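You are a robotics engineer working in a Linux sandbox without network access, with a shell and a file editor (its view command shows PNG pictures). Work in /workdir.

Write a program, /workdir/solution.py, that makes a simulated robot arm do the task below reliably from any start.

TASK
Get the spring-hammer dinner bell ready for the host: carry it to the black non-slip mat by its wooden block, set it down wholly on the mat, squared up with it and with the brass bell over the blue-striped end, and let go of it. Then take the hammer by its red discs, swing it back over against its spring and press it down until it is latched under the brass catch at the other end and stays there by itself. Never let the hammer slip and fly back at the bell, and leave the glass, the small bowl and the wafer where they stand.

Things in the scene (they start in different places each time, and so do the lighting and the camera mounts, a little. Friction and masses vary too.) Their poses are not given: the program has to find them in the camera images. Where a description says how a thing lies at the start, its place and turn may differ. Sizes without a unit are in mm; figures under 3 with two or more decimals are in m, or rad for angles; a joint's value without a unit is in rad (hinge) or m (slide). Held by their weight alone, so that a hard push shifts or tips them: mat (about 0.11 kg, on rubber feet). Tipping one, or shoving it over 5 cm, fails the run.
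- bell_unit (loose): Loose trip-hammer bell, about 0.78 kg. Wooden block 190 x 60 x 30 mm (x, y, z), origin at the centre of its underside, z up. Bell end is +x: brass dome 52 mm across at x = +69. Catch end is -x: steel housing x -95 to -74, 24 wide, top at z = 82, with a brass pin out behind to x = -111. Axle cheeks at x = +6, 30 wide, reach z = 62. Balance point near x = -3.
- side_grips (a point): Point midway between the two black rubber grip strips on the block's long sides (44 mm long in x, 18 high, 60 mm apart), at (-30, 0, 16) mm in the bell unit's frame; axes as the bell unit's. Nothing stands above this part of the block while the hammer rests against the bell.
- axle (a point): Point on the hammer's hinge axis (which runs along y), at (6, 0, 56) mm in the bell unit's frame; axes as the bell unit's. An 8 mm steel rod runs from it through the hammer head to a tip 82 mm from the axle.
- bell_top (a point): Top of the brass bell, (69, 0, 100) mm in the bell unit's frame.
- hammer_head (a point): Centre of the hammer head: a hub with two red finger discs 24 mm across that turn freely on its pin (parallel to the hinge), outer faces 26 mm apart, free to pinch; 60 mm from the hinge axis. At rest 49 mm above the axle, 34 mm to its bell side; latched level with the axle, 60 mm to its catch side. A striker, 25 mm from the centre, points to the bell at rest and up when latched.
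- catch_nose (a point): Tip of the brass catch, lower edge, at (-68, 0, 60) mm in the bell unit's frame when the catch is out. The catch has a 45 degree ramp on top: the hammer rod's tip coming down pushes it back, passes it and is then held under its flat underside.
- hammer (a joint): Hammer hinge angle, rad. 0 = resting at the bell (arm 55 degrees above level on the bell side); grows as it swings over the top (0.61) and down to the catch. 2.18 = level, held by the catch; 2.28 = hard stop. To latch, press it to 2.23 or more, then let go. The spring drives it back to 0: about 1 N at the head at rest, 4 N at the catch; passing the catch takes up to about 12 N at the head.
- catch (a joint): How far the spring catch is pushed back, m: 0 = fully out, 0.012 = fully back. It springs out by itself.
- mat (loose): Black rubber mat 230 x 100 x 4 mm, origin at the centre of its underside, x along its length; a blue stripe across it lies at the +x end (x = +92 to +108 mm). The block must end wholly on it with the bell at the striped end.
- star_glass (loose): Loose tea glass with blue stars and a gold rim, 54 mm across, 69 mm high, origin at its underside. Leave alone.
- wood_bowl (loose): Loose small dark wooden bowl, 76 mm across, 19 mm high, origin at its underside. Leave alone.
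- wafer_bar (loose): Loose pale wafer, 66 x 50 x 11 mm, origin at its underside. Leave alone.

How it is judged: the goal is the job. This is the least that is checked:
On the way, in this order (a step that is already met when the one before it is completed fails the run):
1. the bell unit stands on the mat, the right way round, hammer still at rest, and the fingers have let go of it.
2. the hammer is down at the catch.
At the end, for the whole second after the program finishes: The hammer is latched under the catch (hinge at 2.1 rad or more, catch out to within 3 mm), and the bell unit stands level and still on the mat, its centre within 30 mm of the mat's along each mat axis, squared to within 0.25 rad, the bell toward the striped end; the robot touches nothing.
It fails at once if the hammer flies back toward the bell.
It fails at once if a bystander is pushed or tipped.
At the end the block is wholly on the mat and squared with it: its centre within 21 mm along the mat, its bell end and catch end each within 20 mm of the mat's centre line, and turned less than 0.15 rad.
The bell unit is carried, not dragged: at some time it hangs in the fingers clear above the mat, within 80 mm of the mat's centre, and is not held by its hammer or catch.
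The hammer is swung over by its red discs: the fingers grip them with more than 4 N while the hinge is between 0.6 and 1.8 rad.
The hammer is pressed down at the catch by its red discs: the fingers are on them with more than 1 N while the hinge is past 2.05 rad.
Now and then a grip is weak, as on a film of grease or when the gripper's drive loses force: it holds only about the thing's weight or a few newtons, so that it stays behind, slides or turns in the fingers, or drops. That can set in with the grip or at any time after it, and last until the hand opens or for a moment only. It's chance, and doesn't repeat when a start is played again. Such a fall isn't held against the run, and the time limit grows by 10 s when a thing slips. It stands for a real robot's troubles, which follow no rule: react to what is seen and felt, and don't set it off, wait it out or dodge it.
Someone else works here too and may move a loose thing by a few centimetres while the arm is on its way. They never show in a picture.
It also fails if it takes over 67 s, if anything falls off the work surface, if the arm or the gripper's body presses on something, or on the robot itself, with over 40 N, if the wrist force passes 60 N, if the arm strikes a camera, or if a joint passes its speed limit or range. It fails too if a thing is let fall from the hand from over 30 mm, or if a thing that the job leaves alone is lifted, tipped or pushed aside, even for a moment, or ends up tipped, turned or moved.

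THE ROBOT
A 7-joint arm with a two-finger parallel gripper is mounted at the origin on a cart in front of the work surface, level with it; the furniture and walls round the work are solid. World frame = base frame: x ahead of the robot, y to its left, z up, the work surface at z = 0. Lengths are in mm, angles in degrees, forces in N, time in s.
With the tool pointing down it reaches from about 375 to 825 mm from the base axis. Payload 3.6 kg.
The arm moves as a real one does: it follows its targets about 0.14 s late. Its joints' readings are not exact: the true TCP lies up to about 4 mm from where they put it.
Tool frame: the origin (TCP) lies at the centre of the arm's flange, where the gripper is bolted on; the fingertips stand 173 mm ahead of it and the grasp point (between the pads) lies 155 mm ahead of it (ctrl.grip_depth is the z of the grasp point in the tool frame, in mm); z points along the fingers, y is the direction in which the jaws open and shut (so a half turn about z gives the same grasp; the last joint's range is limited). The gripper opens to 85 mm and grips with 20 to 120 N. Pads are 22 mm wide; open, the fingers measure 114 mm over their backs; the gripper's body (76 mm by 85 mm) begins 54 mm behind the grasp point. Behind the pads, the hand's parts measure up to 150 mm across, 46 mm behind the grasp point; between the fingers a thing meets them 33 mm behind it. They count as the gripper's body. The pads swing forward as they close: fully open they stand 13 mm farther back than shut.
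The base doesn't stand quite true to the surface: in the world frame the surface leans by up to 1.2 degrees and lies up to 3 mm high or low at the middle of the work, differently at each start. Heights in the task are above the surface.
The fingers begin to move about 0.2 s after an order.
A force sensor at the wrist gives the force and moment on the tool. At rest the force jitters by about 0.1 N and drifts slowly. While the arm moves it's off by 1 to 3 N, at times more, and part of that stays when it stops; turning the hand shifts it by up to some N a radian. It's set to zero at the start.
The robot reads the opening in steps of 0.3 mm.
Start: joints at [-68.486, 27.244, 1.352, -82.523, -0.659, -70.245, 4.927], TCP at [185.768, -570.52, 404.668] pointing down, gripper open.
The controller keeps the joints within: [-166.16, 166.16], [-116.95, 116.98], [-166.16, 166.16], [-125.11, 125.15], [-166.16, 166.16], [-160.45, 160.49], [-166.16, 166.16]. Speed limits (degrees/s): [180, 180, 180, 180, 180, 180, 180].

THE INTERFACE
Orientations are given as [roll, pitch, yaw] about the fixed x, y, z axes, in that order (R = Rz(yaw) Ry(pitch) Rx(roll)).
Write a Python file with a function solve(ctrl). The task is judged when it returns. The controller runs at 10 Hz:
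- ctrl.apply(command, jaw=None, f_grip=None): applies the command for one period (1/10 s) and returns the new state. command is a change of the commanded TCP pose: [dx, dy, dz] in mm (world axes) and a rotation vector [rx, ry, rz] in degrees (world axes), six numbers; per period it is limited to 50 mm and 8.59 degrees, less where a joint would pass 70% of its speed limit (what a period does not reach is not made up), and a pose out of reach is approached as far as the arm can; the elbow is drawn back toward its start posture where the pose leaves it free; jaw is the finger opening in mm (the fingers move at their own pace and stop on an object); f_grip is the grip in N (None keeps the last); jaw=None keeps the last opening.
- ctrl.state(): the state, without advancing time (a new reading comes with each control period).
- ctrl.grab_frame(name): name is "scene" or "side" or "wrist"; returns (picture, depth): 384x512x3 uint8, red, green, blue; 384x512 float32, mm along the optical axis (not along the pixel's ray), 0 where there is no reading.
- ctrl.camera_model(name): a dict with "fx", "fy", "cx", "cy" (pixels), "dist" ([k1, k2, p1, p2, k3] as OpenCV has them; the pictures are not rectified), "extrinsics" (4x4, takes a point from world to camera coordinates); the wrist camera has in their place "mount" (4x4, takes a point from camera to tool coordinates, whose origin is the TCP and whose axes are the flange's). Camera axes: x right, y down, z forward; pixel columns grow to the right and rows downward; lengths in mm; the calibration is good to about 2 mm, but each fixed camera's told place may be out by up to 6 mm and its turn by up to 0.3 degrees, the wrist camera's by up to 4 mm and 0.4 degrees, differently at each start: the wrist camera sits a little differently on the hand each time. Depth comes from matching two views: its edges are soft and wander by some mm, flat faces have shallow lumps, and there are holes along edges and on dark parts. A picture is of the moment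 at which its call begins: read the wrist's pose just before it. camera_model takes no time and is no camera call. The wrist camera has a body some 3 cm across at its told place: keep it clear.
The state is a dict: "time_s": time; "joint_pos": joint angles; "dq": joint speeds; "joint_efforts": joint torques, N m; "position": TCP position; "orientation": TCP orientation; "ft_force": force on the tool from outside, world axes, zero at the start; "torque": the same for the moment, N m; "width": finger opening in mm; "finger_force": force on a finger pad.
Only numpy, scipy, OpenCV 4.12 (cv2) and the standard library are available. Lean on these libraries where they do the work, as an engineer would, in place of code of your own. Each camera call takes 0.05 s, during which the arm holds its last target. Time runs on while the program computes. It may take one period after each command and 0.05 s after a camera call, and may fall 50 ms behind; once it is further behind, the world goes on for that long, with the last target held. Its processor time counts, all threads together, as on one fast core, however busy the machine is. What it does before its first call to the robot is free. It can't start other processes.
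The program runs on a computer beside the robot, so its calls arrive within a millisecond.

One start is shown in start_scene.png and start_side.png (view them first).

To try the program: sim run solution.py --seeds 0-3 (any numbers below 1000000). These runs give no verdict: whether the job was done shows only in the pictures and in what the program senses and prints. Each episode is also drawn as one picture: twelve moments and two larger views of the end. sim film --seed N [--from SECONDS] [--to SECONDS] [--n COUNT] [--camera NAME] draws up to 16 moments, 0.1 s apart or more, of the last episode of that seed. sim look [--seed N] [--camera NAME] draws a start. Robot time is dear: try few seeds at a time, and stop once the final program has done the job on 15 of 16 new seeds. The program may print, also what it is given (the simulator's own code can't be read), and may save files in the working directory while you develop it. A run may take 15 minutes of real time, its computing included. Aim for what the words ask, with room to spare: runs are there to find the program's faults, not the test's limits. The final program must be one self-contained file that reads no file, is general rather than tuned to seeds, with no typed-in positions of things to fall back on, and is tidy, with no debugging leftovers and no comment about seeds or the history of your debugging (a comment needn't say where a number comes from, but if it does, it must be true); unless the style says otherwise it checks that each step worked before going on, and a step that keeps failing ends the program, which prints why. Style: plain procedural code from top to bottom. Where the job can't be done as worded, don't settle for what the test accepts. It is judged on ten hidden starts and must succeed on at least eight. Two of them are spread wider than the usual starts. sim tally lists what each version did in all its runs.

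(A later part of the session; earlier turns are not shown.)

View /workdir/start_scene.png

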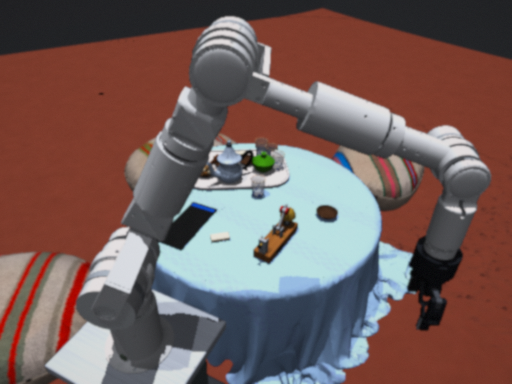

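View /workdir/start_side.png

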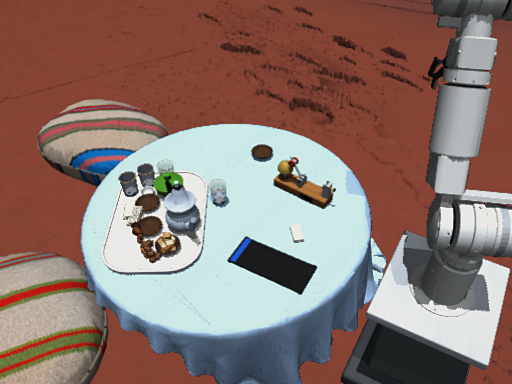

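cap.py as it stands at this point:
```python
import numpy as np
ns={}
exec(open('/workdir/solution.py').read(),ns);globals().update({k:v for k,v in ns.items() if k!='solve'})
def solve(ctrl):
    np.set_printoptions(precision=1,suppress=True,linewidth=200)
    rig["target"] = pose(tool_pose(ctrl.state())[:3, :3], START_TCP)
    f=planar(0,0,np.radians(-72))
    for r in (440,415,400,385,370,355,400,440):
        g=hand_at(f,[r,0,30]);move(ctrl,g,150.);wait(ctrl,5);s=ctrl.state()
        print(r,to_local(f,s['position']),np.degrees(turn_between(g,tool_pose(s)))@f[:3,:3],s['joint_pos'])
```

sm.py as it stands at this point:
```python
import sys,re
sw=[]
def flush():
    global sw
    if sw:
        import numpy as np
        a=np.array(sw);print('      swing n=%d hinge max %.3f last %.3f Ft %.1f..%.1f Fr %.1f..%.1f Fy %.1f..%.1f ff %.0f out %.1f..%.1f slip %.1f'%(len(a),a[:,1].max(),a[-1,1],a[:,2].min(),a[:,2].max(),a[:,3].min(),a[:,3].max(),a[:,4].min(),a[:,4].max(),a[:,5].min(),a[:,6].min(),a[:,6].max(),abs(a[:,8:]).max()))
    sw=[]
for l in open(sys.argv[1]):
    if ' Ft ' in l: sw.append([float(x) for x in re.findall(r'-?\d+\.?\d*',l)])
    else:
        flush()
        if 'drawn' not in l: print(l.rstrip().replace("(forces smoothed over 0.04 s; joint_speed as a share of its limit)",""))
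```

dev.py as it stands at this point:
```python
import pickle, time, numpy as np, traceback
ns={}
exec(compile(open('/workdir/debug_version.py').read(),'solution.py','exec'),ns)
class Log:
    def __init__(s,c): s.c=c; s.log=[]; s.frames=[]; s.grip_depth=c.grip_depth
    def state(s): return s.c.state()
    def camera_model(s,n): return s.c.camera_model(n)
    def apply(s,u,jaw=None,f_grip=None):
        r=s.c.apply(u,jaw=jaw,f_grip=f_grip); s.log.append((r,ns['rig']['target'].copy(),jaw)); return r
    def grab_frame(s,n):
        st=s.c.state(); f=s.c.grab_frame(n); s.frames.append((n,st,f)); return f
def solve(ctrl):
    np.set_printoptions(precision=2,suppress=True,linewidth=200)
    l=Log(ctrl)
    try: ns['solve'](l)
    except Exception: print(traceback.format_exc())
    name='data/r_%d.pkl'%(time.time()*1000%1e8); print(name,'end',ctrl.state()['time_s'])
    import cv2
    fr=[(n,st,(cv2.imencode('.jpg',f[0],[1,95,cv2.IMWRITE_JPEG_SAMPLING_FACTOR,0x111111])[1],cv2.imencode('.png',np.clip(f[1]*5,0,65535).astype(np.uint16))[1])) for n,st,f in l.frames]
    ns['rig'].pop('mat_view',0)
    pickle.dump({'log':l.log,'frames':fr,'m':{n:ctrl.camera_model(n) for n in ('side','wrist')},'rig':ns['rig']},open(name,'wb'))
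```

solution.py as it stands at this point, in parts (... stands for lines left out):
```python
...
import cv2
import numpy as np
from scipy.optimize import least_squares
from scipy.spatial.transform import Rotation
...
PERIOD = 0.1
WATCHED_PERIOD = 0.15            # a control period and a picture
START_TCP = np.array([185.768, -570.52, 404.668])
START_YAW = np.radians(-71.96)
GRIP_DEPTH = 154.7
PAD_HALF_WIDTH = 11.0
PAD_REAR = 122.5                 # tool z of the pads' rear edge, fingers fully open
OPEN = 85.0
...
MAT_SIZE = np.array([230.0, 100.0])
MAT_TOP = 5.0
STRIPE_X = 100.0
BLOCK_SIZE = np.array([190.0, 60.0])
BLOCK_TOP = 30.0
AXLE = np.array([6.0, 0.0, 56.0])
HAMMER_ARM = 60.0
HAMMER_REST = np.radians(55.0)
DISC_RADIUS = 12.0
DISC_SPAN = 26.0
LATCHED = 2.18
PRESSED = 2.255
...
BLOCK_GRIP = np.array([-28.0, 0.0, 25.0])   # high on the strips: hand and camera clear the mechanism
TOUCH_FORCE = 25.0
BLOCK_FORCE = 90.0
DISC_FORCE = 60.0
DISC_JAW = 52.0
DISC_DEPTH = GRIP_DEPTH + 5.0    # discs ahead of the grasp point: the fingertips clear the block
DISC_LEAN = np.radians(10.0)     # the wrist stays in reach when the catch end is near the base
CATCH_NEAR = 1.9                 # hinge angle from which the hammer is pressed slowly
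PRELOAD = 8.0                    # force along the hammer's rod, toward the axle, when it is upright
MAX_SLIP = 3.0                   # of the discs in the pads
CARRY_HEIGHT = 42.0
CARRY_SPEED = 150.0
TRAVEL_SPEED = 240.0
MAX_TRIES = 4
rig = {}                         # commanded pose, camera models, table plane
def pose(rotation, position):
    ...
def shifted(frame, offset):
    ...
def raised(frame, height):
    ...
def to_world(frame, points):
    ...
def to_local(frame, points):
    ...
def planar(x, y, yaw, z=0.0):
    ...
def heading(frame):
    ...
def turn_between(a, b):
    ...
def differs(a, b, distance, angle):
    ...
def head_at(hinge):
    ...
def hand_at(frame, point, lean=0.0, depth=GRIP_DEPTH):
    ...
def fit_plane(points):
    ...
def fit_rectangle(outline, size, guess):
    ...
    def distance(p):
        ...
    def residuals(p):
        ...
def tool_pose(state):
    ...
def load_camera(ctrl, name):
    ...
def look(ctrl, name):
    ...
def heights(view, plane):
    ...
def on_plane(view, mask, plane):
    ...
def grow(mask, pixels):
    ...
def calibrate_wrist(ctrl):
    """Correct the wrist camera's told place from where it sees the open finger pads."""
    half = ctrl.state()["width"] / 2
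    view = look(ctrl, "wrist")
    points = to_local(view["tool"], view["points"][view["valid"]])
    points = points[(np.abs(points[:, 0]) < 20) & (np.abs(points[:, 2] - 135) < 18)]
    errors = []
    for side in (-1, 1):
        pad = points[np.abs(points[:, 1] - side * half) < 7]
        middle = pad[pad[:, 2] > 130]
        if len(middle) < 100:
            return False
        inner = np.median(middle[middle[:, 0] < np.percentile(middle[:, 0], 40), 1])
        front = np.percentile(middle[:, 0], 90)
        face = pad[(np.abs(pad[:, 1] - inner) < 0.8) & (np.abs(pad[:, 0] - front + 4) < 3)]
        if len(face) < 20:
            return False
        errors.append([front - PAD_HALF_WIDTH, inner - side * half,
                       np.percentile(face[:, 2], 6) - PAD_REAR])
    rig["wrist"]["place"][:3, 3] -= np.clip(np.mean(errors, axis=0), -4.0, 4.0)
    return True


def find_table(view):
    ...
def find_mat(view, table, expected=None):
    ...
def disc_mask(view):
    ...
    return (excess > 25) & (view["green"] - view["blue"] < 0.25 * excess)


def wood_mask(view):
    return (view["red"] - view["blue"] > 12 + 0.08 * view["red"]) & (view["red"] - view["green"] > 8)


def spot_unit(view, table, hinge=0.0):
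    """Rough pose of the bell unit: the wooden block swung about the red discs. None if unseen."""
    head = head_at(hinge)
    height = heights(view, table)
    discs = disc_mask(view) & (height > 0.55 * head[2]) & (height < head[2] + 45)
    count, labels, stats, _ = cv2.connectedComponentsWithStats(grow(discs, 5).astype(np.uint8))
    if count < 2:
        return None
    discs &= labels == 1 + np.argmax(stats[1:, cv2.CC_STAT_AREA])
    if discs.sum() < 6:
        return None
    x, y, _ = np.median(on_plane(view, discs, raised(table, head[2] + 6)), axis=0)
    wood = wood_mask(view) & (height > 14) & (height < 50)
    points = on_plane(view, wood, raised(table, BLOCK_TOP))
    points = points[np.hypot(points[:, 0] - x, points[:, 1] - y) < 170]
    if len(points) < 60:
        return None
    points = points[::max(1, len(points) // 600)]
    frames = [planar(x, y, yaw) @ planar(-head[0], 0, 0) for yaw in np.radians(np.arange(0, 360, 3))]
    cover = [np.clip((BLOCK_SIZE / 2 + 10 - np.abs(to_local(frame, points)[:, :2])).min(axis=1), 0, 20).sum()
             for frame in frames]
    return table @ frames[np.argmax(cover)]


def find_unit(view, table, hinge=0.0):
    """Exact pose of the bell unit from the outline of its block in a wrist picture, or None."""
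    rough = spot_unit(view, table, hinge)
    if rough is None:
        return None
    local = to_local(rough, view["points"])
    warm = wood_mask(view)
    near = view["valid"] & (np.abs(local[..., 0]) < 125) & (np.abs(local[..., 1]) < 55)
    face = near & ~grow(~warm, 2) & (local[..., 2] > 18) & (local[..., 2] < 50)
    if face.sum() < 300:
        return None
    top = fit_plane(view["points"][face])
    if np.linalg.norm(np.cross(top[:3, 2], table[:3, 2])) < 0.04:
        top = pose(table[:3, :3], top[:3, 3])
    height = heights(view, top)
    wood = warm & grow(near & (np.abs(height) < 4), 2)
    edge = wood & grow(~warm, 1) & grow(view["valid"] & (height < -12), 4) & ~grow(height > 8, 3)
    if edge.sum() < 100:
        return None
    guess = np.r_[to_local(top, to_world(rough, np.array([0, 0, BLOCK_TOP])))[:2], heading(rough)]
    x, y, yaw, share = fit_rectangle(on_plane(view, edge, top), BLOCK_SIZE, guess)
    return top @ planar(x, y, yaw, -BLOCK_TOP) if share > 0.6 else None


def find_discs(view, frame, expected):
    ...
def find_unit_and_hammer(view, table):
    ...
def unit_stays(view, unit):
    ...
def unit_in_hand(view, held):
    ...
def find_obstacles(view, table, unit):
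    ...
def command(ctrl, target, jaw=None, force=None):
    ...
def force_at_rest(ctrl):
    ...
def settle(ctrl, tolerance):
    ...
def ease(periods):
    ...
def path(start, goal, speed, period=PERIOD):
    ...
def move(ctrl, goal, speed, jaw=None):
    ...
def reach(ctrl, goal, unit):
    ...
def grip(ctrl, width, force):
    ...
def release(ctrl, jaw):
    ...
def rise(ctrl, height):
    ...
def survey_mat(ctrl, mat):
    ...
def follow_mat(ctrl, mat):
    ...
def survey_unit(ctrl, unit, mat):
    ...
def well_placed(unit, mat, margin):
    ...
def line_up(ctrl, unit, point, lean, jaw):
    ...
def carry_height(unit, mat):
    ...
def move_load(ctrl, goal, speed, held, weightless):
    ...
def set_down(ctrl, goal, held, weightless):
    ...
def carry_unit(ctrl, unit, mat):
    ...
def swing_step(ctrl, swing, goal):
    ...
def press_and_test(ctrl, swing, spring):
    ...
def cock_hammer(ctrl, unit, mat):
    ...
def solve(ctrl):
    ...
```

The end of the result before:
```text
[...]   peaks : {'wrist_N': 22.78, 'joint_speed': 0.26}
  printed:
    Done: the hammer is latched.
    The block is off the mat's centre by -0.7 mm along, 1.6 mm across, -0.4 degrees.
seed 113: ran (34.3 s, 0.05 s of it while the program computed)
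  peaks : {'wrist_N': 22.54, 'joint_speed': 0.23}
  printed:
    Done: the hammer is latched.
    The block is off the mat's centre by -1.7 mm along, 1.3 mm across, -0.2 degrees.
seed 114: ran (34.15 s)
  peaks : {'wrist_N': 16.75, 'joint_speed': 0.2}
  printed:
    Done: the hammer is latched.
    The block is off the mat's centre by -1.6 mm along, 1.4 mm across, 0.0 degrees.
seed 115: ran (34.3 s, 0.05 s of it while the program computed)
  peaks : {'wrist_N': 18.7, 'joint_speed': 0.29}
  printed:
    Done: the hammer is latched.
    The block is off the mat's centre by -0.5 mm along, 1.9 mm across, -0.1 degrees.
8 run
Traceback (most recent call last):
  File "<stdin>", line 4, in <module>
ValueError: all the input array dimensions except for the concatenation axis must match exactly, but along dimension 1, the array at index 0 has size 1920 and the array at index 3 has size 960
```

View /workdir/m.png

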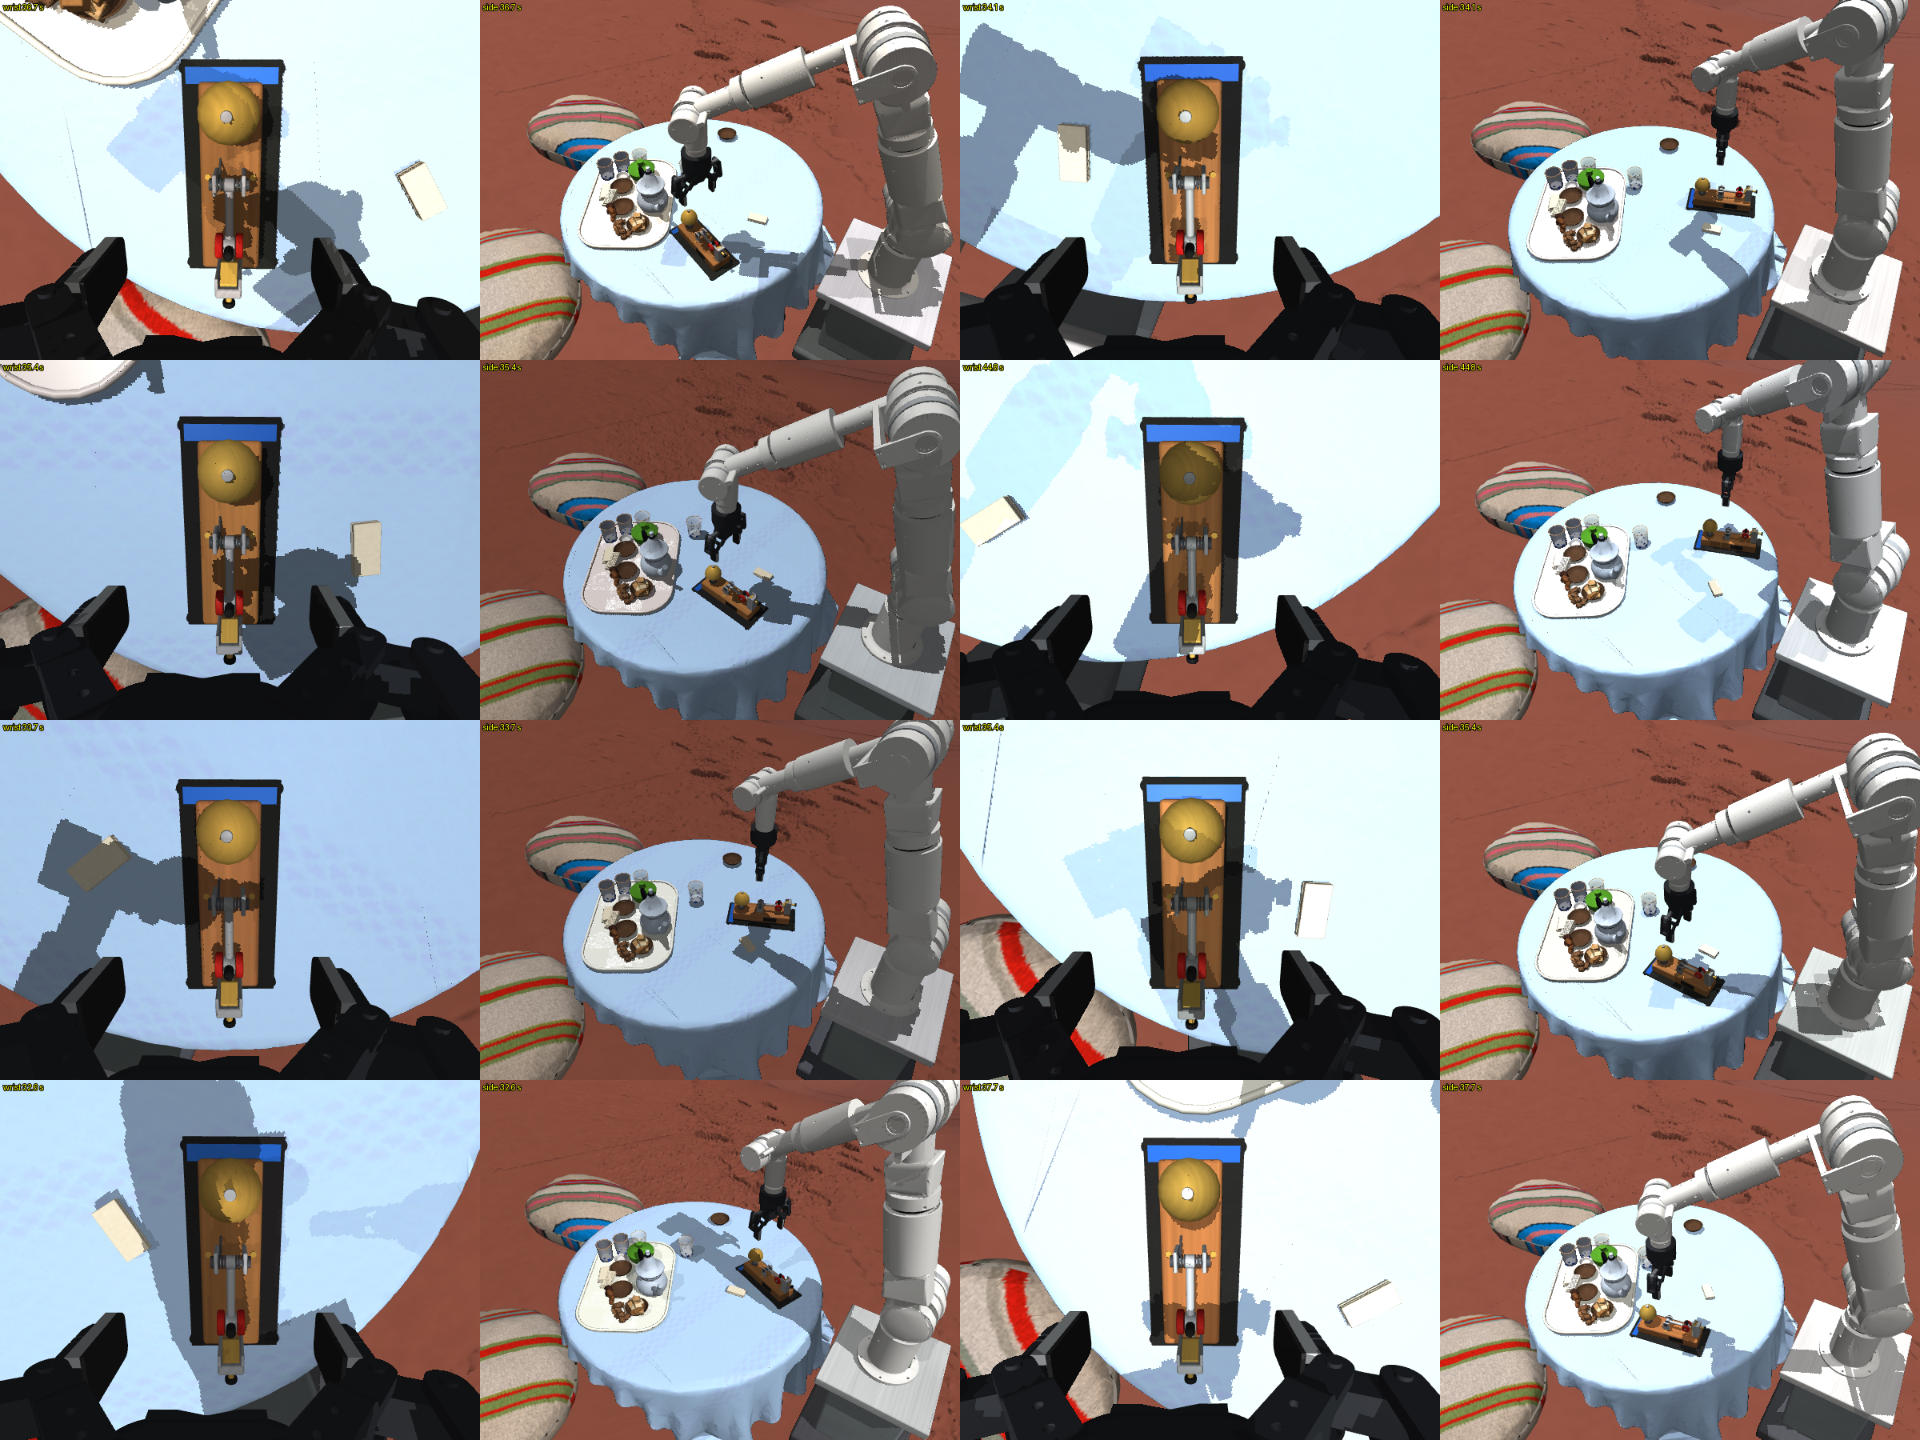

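```bash
cd /workdir; cat > cap.py <<'E'
import numpy as np, pickle, time
def solve(ctrl):
    d={'s':ctrl.state()}
    for n in ('scene','side','wrist'):
        d[n]=ctrl.grab_frame(n); d[n+'_m']=ctrl.camera_model(n)
    pickle.dump(d,open('data/e_%d.pkl'%(time.time()*1000),'wb'))
E
sim run cap.py --seeds 108; cat > t8.py <<'E'
import pickle,glob,numpy as np,cv2,solution as S
np.set_printoptions(precision=1,suppress=True,linewidth=200)
class C:
    def __init__(s,d): s.d=d
    def camera_model(s,n): return s.d[n+'_m']
    def state(s): return s.d['s']
    def grab_frame(s,n): return s.d[n]
def sh(T): return None if T is None else np.r_[T[:3,3],np.degrees(S.heading(T))]
for f in sorted(glob.glob('data/[cde]_*')):
    d=pickle.load(open(f,'rb'));c=C(d);o=[]
    for n in ('side','scene'):
        S.load_camera(c,n);v=S.look(c,n);t=S.find_table(v);print(f,n,sh(t),sh(S.spot_unit(v,t)),sh(S.find_mat(v,t)))
        h=S.heights(v,t);hm=cv2.applyColorMap(np.clip((h+10)*2,0,255).astype(np.uint8),cv2.COLORMAP_JET);hm[~v['valid']]=0
        m=np.dstack([S.wood_mask(v)*0,S.wood_mask(v)*255,S.disc_mask(v)*255]).astype(np.uint8)
        o.append(cv2.resize(np.hstack([x[100:340,130:430] for x in (d[n][0][...,::-1],hm,m)]),None,fx=2,fy=2,interpolation=0))
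cv2.imwrite('m.png',np.vstack(o))
E
python3 t8.py
```

View /workdir/m.png

```text
seed 108: ran (1.45 s)
  peaks (forces smoothed over 0.04 s; joint_speed as a share of its limit): {'wrist_N': 0.36, 'joint_speed': 0.0}
1 run
data/c_1799219624830.pkl side [537.9  88.4  -3.2  -0. ] None [ 415.9 -115.7    5.    20.1]
data/c_1799219624830.pkl scene [ 540.5 -148.9   -4.7    0. ] None [ 423.3 -112.1    1.9   20.6]
data/c_1799219626507.pkl side [508.4  95.   -7.4   0. ] [ 576.9 -232.4  -11.8  -15. ] [466.4 130.8  -1.7  22.8]
data/c_1799219626507.pkl scene [447.6 -91.8   5.2   0. ] None [463.5 120.5  14.5  22.9]
data/d_1799219771115.pkl side [545.9 106.3  -4.3   0. ] [481.1 233.8  -2.1 -27. ] [ 425.5 -131.2    0.5  -10.3]
data/d_1799219771115.pkl scene [442.1 -98.7   8.1   0. ] None [ 425.1 -138.6   12.7   -9.6]
data/d_1799219773587.pkl side [522.9 108.1  -3.    0. ] [ 496.4 -207.4   -0.5  -18. ] [419.2  92.    1.2 -21.7]
data/d_1799219773587.pkl scene [ 410.3 -101.    -4.7    0. ] None [401.7  83.3  -0.1 -20.9]
data/d_1799219774602.pkl side [527.6  90.6 -11.7  -0. ] [462.2 278.5 -11.4  21. ] [ 494.6 -207.9   -4.8  -13.4]
data/d_1799219774602.pkl scene [463.4 -82.8   1.    0. ] None [ 492.6 -214.1    5.5  -13. ]
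data/e_1799222429319.pkl side [506.5  84.    0.2  -0. ] None [506.8 202.9   6.3  -6.8]
data/e_1799222429319.pkl scene [438.5 -89.2  -8.1  -0. ] [ 572.7 -266.4   -8.3    9. ] None
```

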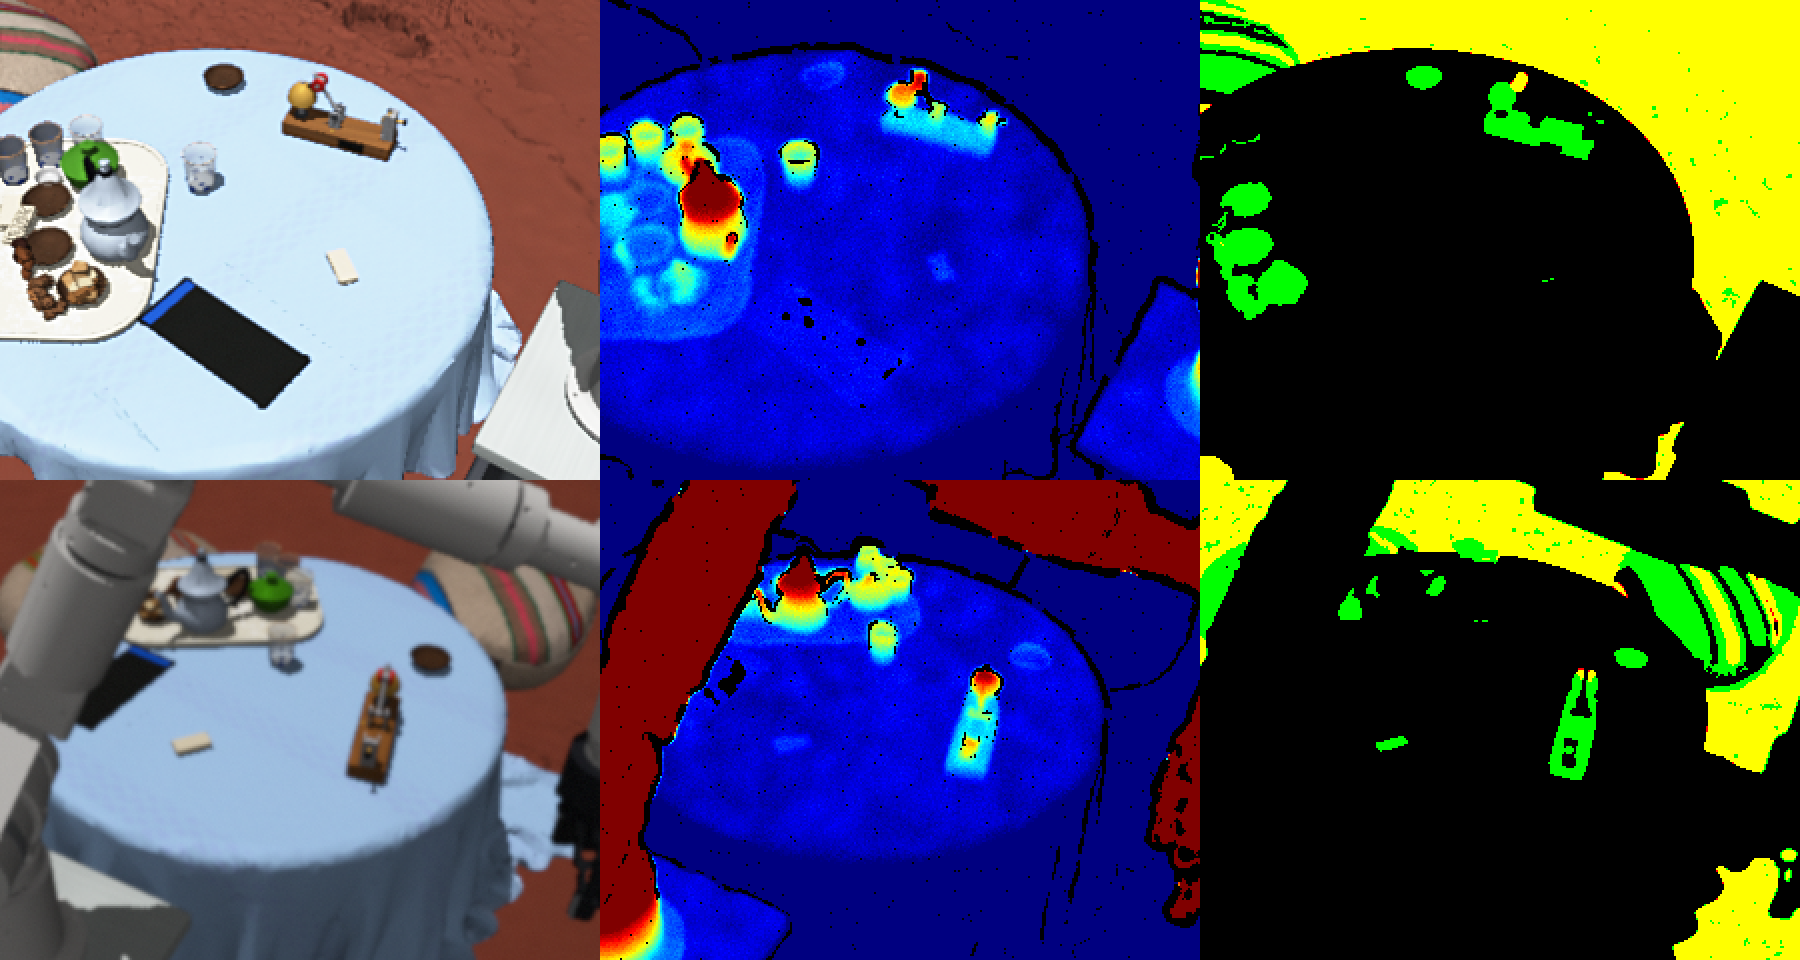

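```bash
cd /workdir; python3 - <<'E'
for fn in ('solution.py','debug_version.py'):
    s=open(fn).read()
    i=s.index('def spot_unit(');j=s.index('def find_unit(')
    s=s[:i]+'''def spot_unit(view, table, hinge=0.0):
    """Rough pose of the bell unit, or None: the red patch and the turn that best explain the wood."""
    head = head_at(hinge)
    height = heights(view, table)
    red = disc_mask(view) & (height > 0.55 * head[2]) & (height < head[2] + 45)
    _, labels = cv2.connectedComponents(grow(red, 5).astype(np.uint8))
    patches = labels[red]
    red_points = on_plane(view, red, raised(table, head[2] + 6))
    wood = on_plane(view, wood_mask(view) & (height > 14) & (height < 50), raised(table, BLOCK_TOP))
    turns = np.radians(np.arange(0, 360, 3))
    along, across = np.stack([np.cos(turns), np.sin(turns)]), np.stack([-np.sin(turns), np.cos(turns)])
    best, unit = 0.0, None
    for patch in np.flatnonzero(np.bincount(patches) >= 6):
        centre = np.median(red_points[patches == patch, :2], axis=0)
        points = wood[:, :2] - centre
        points = points[np.linalg.norm(points, axis=1) < 170]
        if len(points) < 60:
            continue
        sample = points[::max(1, len(points) // 600)]
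        inside = np.minimum(BLOCK_SIZE[0] / 2 - np.abs(sample @ along + head[0]),
                            BLOCK_SIZE[1] / 2 - np.abs(sample @ across))
        cover = np.clip(inside + 10, 0, 20).mean(axis=0) * len(points)
        if cover.max() > best:
            best = cover.max()
            unit = table @ planar(*centre, turns[cover.argmax()]) @ planar(-head[0], 0, 0)
    return unit


'''+s[j:]
    open(fn,'w').write(s)
E
sim run cap.py --seeds 200-223 | tail -1
cat > t9.py <<'E'
exec(open('t8.py').read().split('for f in sorted')[0])
o=[]
for f in sorted(glob.glob('data/[cde]_*')):
    d=pickle.load(open(f,'rb'));c=C(d)
    for n in('side','wrist'):S.load_camera(c,n)
    ok=S.calibrate_wrist(c);v=S.look(c,'side');t=S.find_table(v);u,m=S.spot_unit(v,t),S.find_mat(v,t)
    print(ok,S.rig['wrist']['place'][:3,3]-d['wrist_m']['mount'][:3,3],sh(u),sh(m))
    im=d['side'][0][...,::-1].copy();M=d['side_m'];E=M['extrinsics']
    for T,sz,z in((u,S.BLOCK_SIZE,30),(m,S.MAT_SIZE,0)):
        if T is None: continue
        p=S.to_world(E@T,np.array([[1,1,1],[-1,1,1],[-1,-1,1],[1,-1,1],[1.5,0,1]])*[*sz/2,z]);q=(p[:,:2]/p[:,2:]*M['fx']+[M['cx'],M['cy']]).astype(np.int32)
        cv2.polylines(im,[q],True,(0,200,0),1)
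    o.append(im[110:340,140:400])
    for s,w in d.get('w',[])[1:2]:
        c.d=dict(d,s=s,wrist=w);v=S.look(c,'wrist');r=S.find_unit_and_hammer(v,S.find_table(v));print('   wrist',sh(r[0]),r[1])
while len(o)%6:o.append(o[0]*0)
cv2.imwrite('m.png',np.vstack([np.hstack(o[i:i+6]) for i in range(0,len(o),6)]))
E
python3 t9.py
```

View /workdir/m.png

```text
24 run
True [0.6 1.6 0.9] [492.9 217.9  -3.  -24. ] [ 415.9 -115.7    5.    20.1]
True [ 0.9 -2.4  1.7] [ 576.9 -232.4  -11.8  -15. ] [466.4 130.8  -1.7  22.8]
True [ 1.   1.5 -1.4] [481.1 233.8  -2.1 -27. ] [ 425.5 -131.2    0.5  -10.3]
   wrist [479.3 222.5   2.6 -29.1] 0.0
True [ 1.9 -2.  -0.8] [ 496.4 -207.4   -0.5  -18. ] [419.2  92.    1.2 -21.7]
   wrist [ 489.1 -220.9   -4.8  -17.3] 0.0
True [-0.9 -2.6  1.2] [462.2 278.5 -11.4  21. ] [ 494.6 -207.9   -4.8  -13.4]
   wrist [463.1 264.4  -4.5  21. ] 0.0
True [ 1.7 -0.5 -1.5] [ 578.3 -249.1   -1.5    3. ] [506.8 202.9   6.3  -6.8]
True [ 1.7  0.9 -1.1] [ 481.1 -226.8   -0.3   15. ] [445.6 172.8   7.4   8.4]
True [-2.1  0.  -0.5] [ 533.3 -272.9    1.2  -12. ] [484.1 115.    4.1 -15. ]
True [-0.1 -1.4 -2.9] [ 466.9 -132.2    4.5    3. ] [468.3 110.6   6.1 -12.6]
True [-0.7  0.  -1.2] [ 521.9 -238.8   -6.8   -6. ] [459.5  71.2   1.   19.2]
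True [-0.6  0.1 -0.7] [ 508.6 -247.1   -2.1   -3. ] [452.5 107.7   6.1 -12.8]
True [-4.   1.3  1.7] [ 461.5 -182.4   -7.    -0. ] [482.8 130.   -0.9  -1.5]
True [-2.7 -0.5 -0.8] [ 492.  -104.4    0.3   36. ] [426.1 121.3   3.3  18.6]
True [-4.   1.5  0.4] [501.1 149.2   0.4   6. ] [430.4 -99.7   7.4  20.1]
True [-2.4 -2.6  2.2] [483.8 -52.3  -0.   27. ] [515.8 203.5   6.9   2. ]
True [-1.   0.   2.1] [441.6 243.    2.   33. ] [ 456.8 -191.3    9.5  -22.6]
True [ 1.6 -3.2 -0.3] [481.5 196.2  -0.3  -0. ] [ 554.3 -275.5    9.7    5. ]
True [-2.8 -0.4  0.5] [ 486.2 -172.3   -5.3   18. ] [448.8 148.7   3.    6.4]
True [2.4 1.1 1.6] [ 524.6 -226.1   -4.3  -30. ] [431.9  60.5  -2.9   9.8]
True [-0.5 -1.4  1.4] [461.6 141.1  -2.4 -36. ] [ 528.2 -280.1    3.4   -5.5]
True [-2.2 -1.1 -0.5] [ 508.1 -143.2    1.9    3. ] [466.9 109.3   5.9  16.7]
True [-2.5 -1.6 -0.3] [477.5 201.4   6.7  24. ] [461.9 -54.5   8.2  21.1]
True [-0.2 -2.3 -0.2] [488.8 -39.1   1.4  30. ] [466.6 139.1   3.9   7.1]
True [-3.2 -3.1 -1.8] [ 460.3 -230.5   10.2  -24. ] [500.2 207.1   7.4   4.1]
True [-1.4 -2.7 -1. ] [ 453.6 -191.9    4.   -33. ] [501.7 201.5   4.2   6.2]
True [-1.7 -1.6  1.7] [ 509.3 -104.1   -5.6    0. ] [504.9 228.4   0.8  11.6]
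True [-3.2 -0.2  0.7] [ 522.2 -202.1    3.1  -15. ] [438.1 107.1   4.4   7.8]
True [-1.8  1.9 -0.9] [445.9 210.2  -3.8  36. ] [463.3 -67.8  -2.   18.8]
True [ 1.1 -3.2  1.7] [ 548.9 -248.8    6.2  -12. ] [403.  131.7   8.2  11.2]
True [ 1.  -1.7 -0.9] [485.9 121.1  -3.3  18. ] [ 511.2 -217.6    3.7   -8.8]
```

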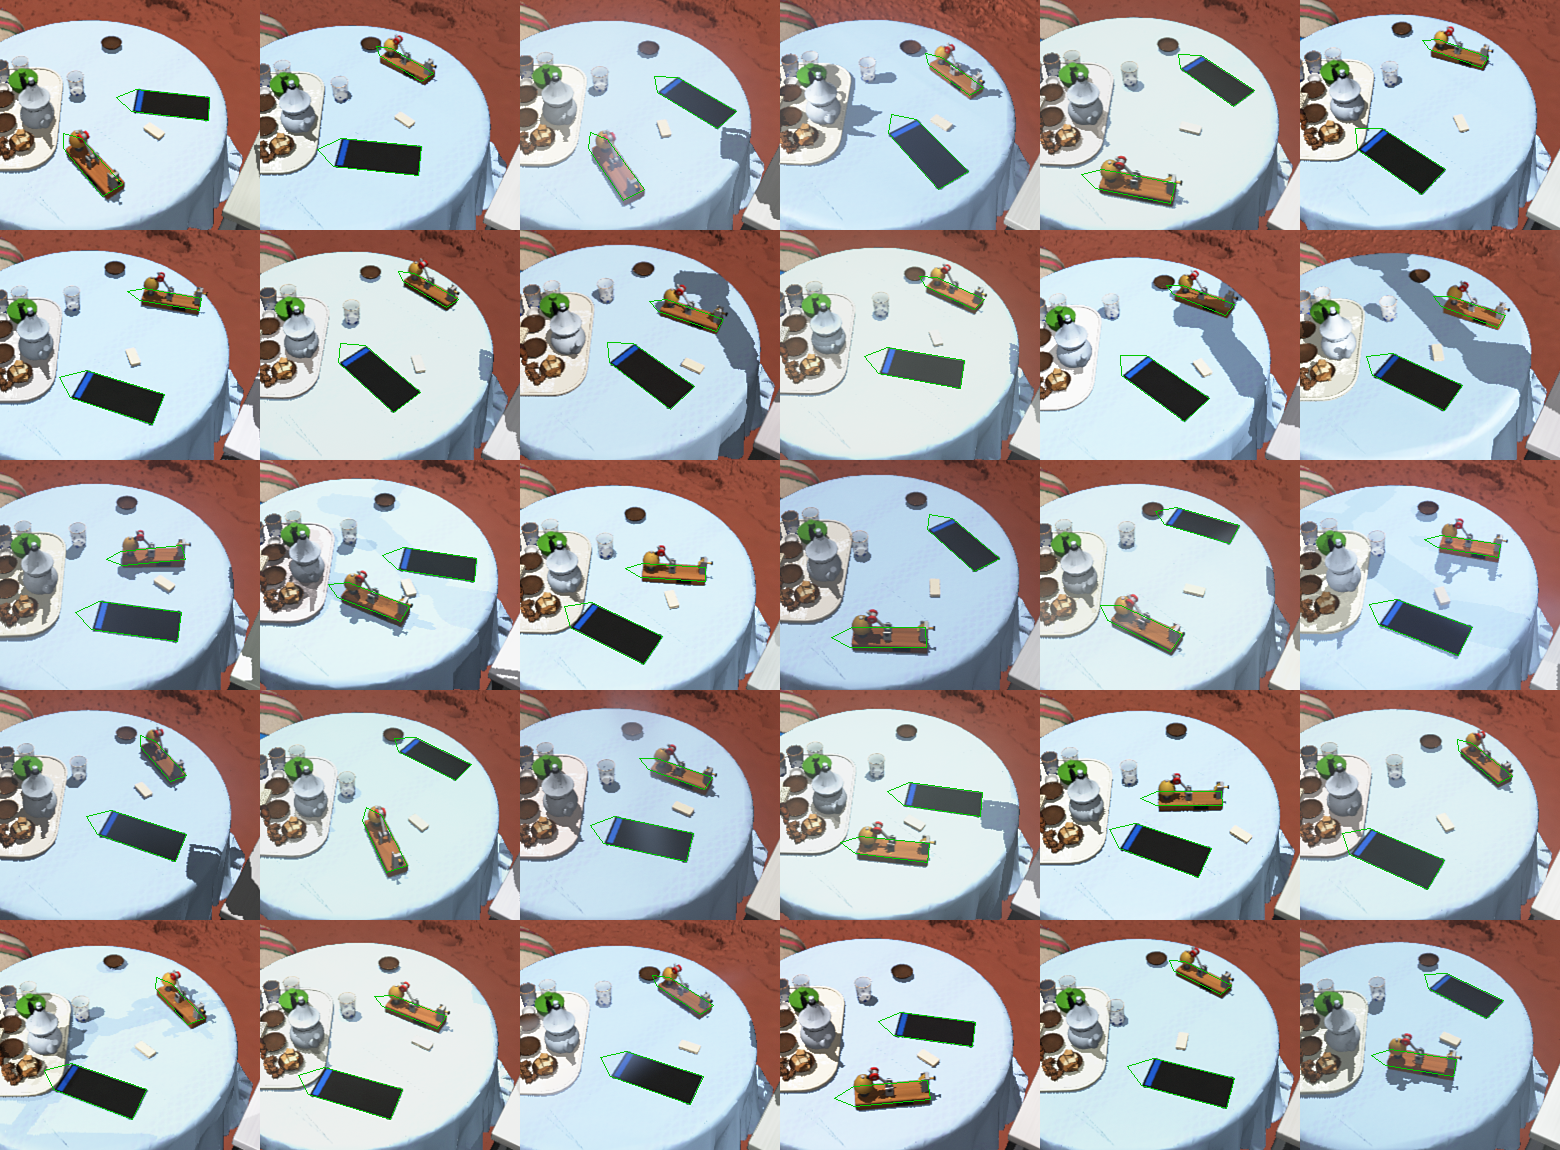

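```bash
cd /workdir; sed -i 's/np.clip(np.mean(errors, axis=0), -4.0, 4.0)/np.clip(np.mean(errors, axis=0), -5.5, 5.5)/' solution.py debug_version.py; sim run solution.py --seeds 300-307 > o.txt; python3 sm.py o.txt
cat > ends.py <<'E'
import cv2,re,numpy as np,sys
fs=re.findall(r'picture: (\S+)',open(sys.argv[1]).read())
ims=[cv2.resize(cv2.imread(f)[675:],None,fx=.8,fy=.8) for f in fs]
if len(ims)%2: ims.append(ims[0]*0)
cv2.imwrite('/workdir/m.png',np.vstack([np.hstack(ims[i:i+2]) for i in range(0,len(ims),2)]))
E
python3 ends.py o.txt
```

View /workdir/m.png

```text
seed 300: ran (34.35 s)
  peaks : {'wrist_N': 19.96, 'joint_speed': 0.23}; upsets: ['bell_unit was moved 15 mm at 4.7 s']
  printed:
    Done: the hammer is latched.
    The block is off the mat's centre by -0.5 mm along, 0.5 mm across, -0.3 degrees.
seed 301: ran (33.85 s)
  peaks : {'wrist_N': 13.9, 'joint_speed': 0.26}; upsets: ['bell_unit was moved 23 mm at 3.9 s']
  printed:
    Done: the hammer is latched.
    The block is off the mat's centre by 0.6 mm along, 2.1 mm across, -0.3 degrees.
seed 302: ran (41.75 s)
  peaks : {'wrist_N': 23.59, 'joint_speed': 0.25}; upsets: ['bell_unit was moved 35 mm at 4.7 s']
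  printed:
    At 10.7 s the fingers did not get a firm grip on the block.
    Done: the hammer is latched.
    The block is off the mat's centre by -1.5 mm along, 1.9 mm across, -0.6 degrees.
seed 303: ran (34.65 s)
  peaks : {'wrist_N': 17.77, 'joint_speed': 0.18}
  printed:
    Done: the hammer is latched.
    The block is off the mat's centre by 2.6 mm along, 1.3 mm across, 0.2 degrees.
seed 304: ran (34.45 s)
  peaks : {'wrist_N': 23.22, 'joint_speed': 0.25}
  printed:
    Done: the hammer is latched.
    The block is off the mat's centre by -0.6 mm along, 0.9 mm across, -0.1 degrees.
seed 305: ran (41.1 s, 0.05 s of it while the program computed)
  peaks : {'wrist_N': 29.63, 'joint_speed': 0.24}; upsets: ['bell_unit was moved 32 mm at 1.6 s']
  printed:
    At 10.8 s the fingers did not get a firm grip on the block.
    Done: the hammer is latched.
    The block is off the mat's centre by -1.7 mm along, 1.4 mm across, -0.1 degrees.
seed 306: ran (32.85 s)
  peaks : {'wrist_N': 19.28, 'joint_speed': 0.44}; upsets: ['bell_unit was moved 31 mm at 3.7 s']
  printed:
    Done: the hammer is latched.
    The block is off the mat's centre by -0.9 mm along, 0.1 mm across, -0.0 degrees.
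seed 307: ran (35.8 s)
  peaks : {'wrist_N': 15.79, 'joint_speed': 0.26}
  printed:
    Done: the hammer is latched.
    The block is off the mat's centre by 0.6 mm along, 1.6 mm across, -0.4 degrees.
8 run
```

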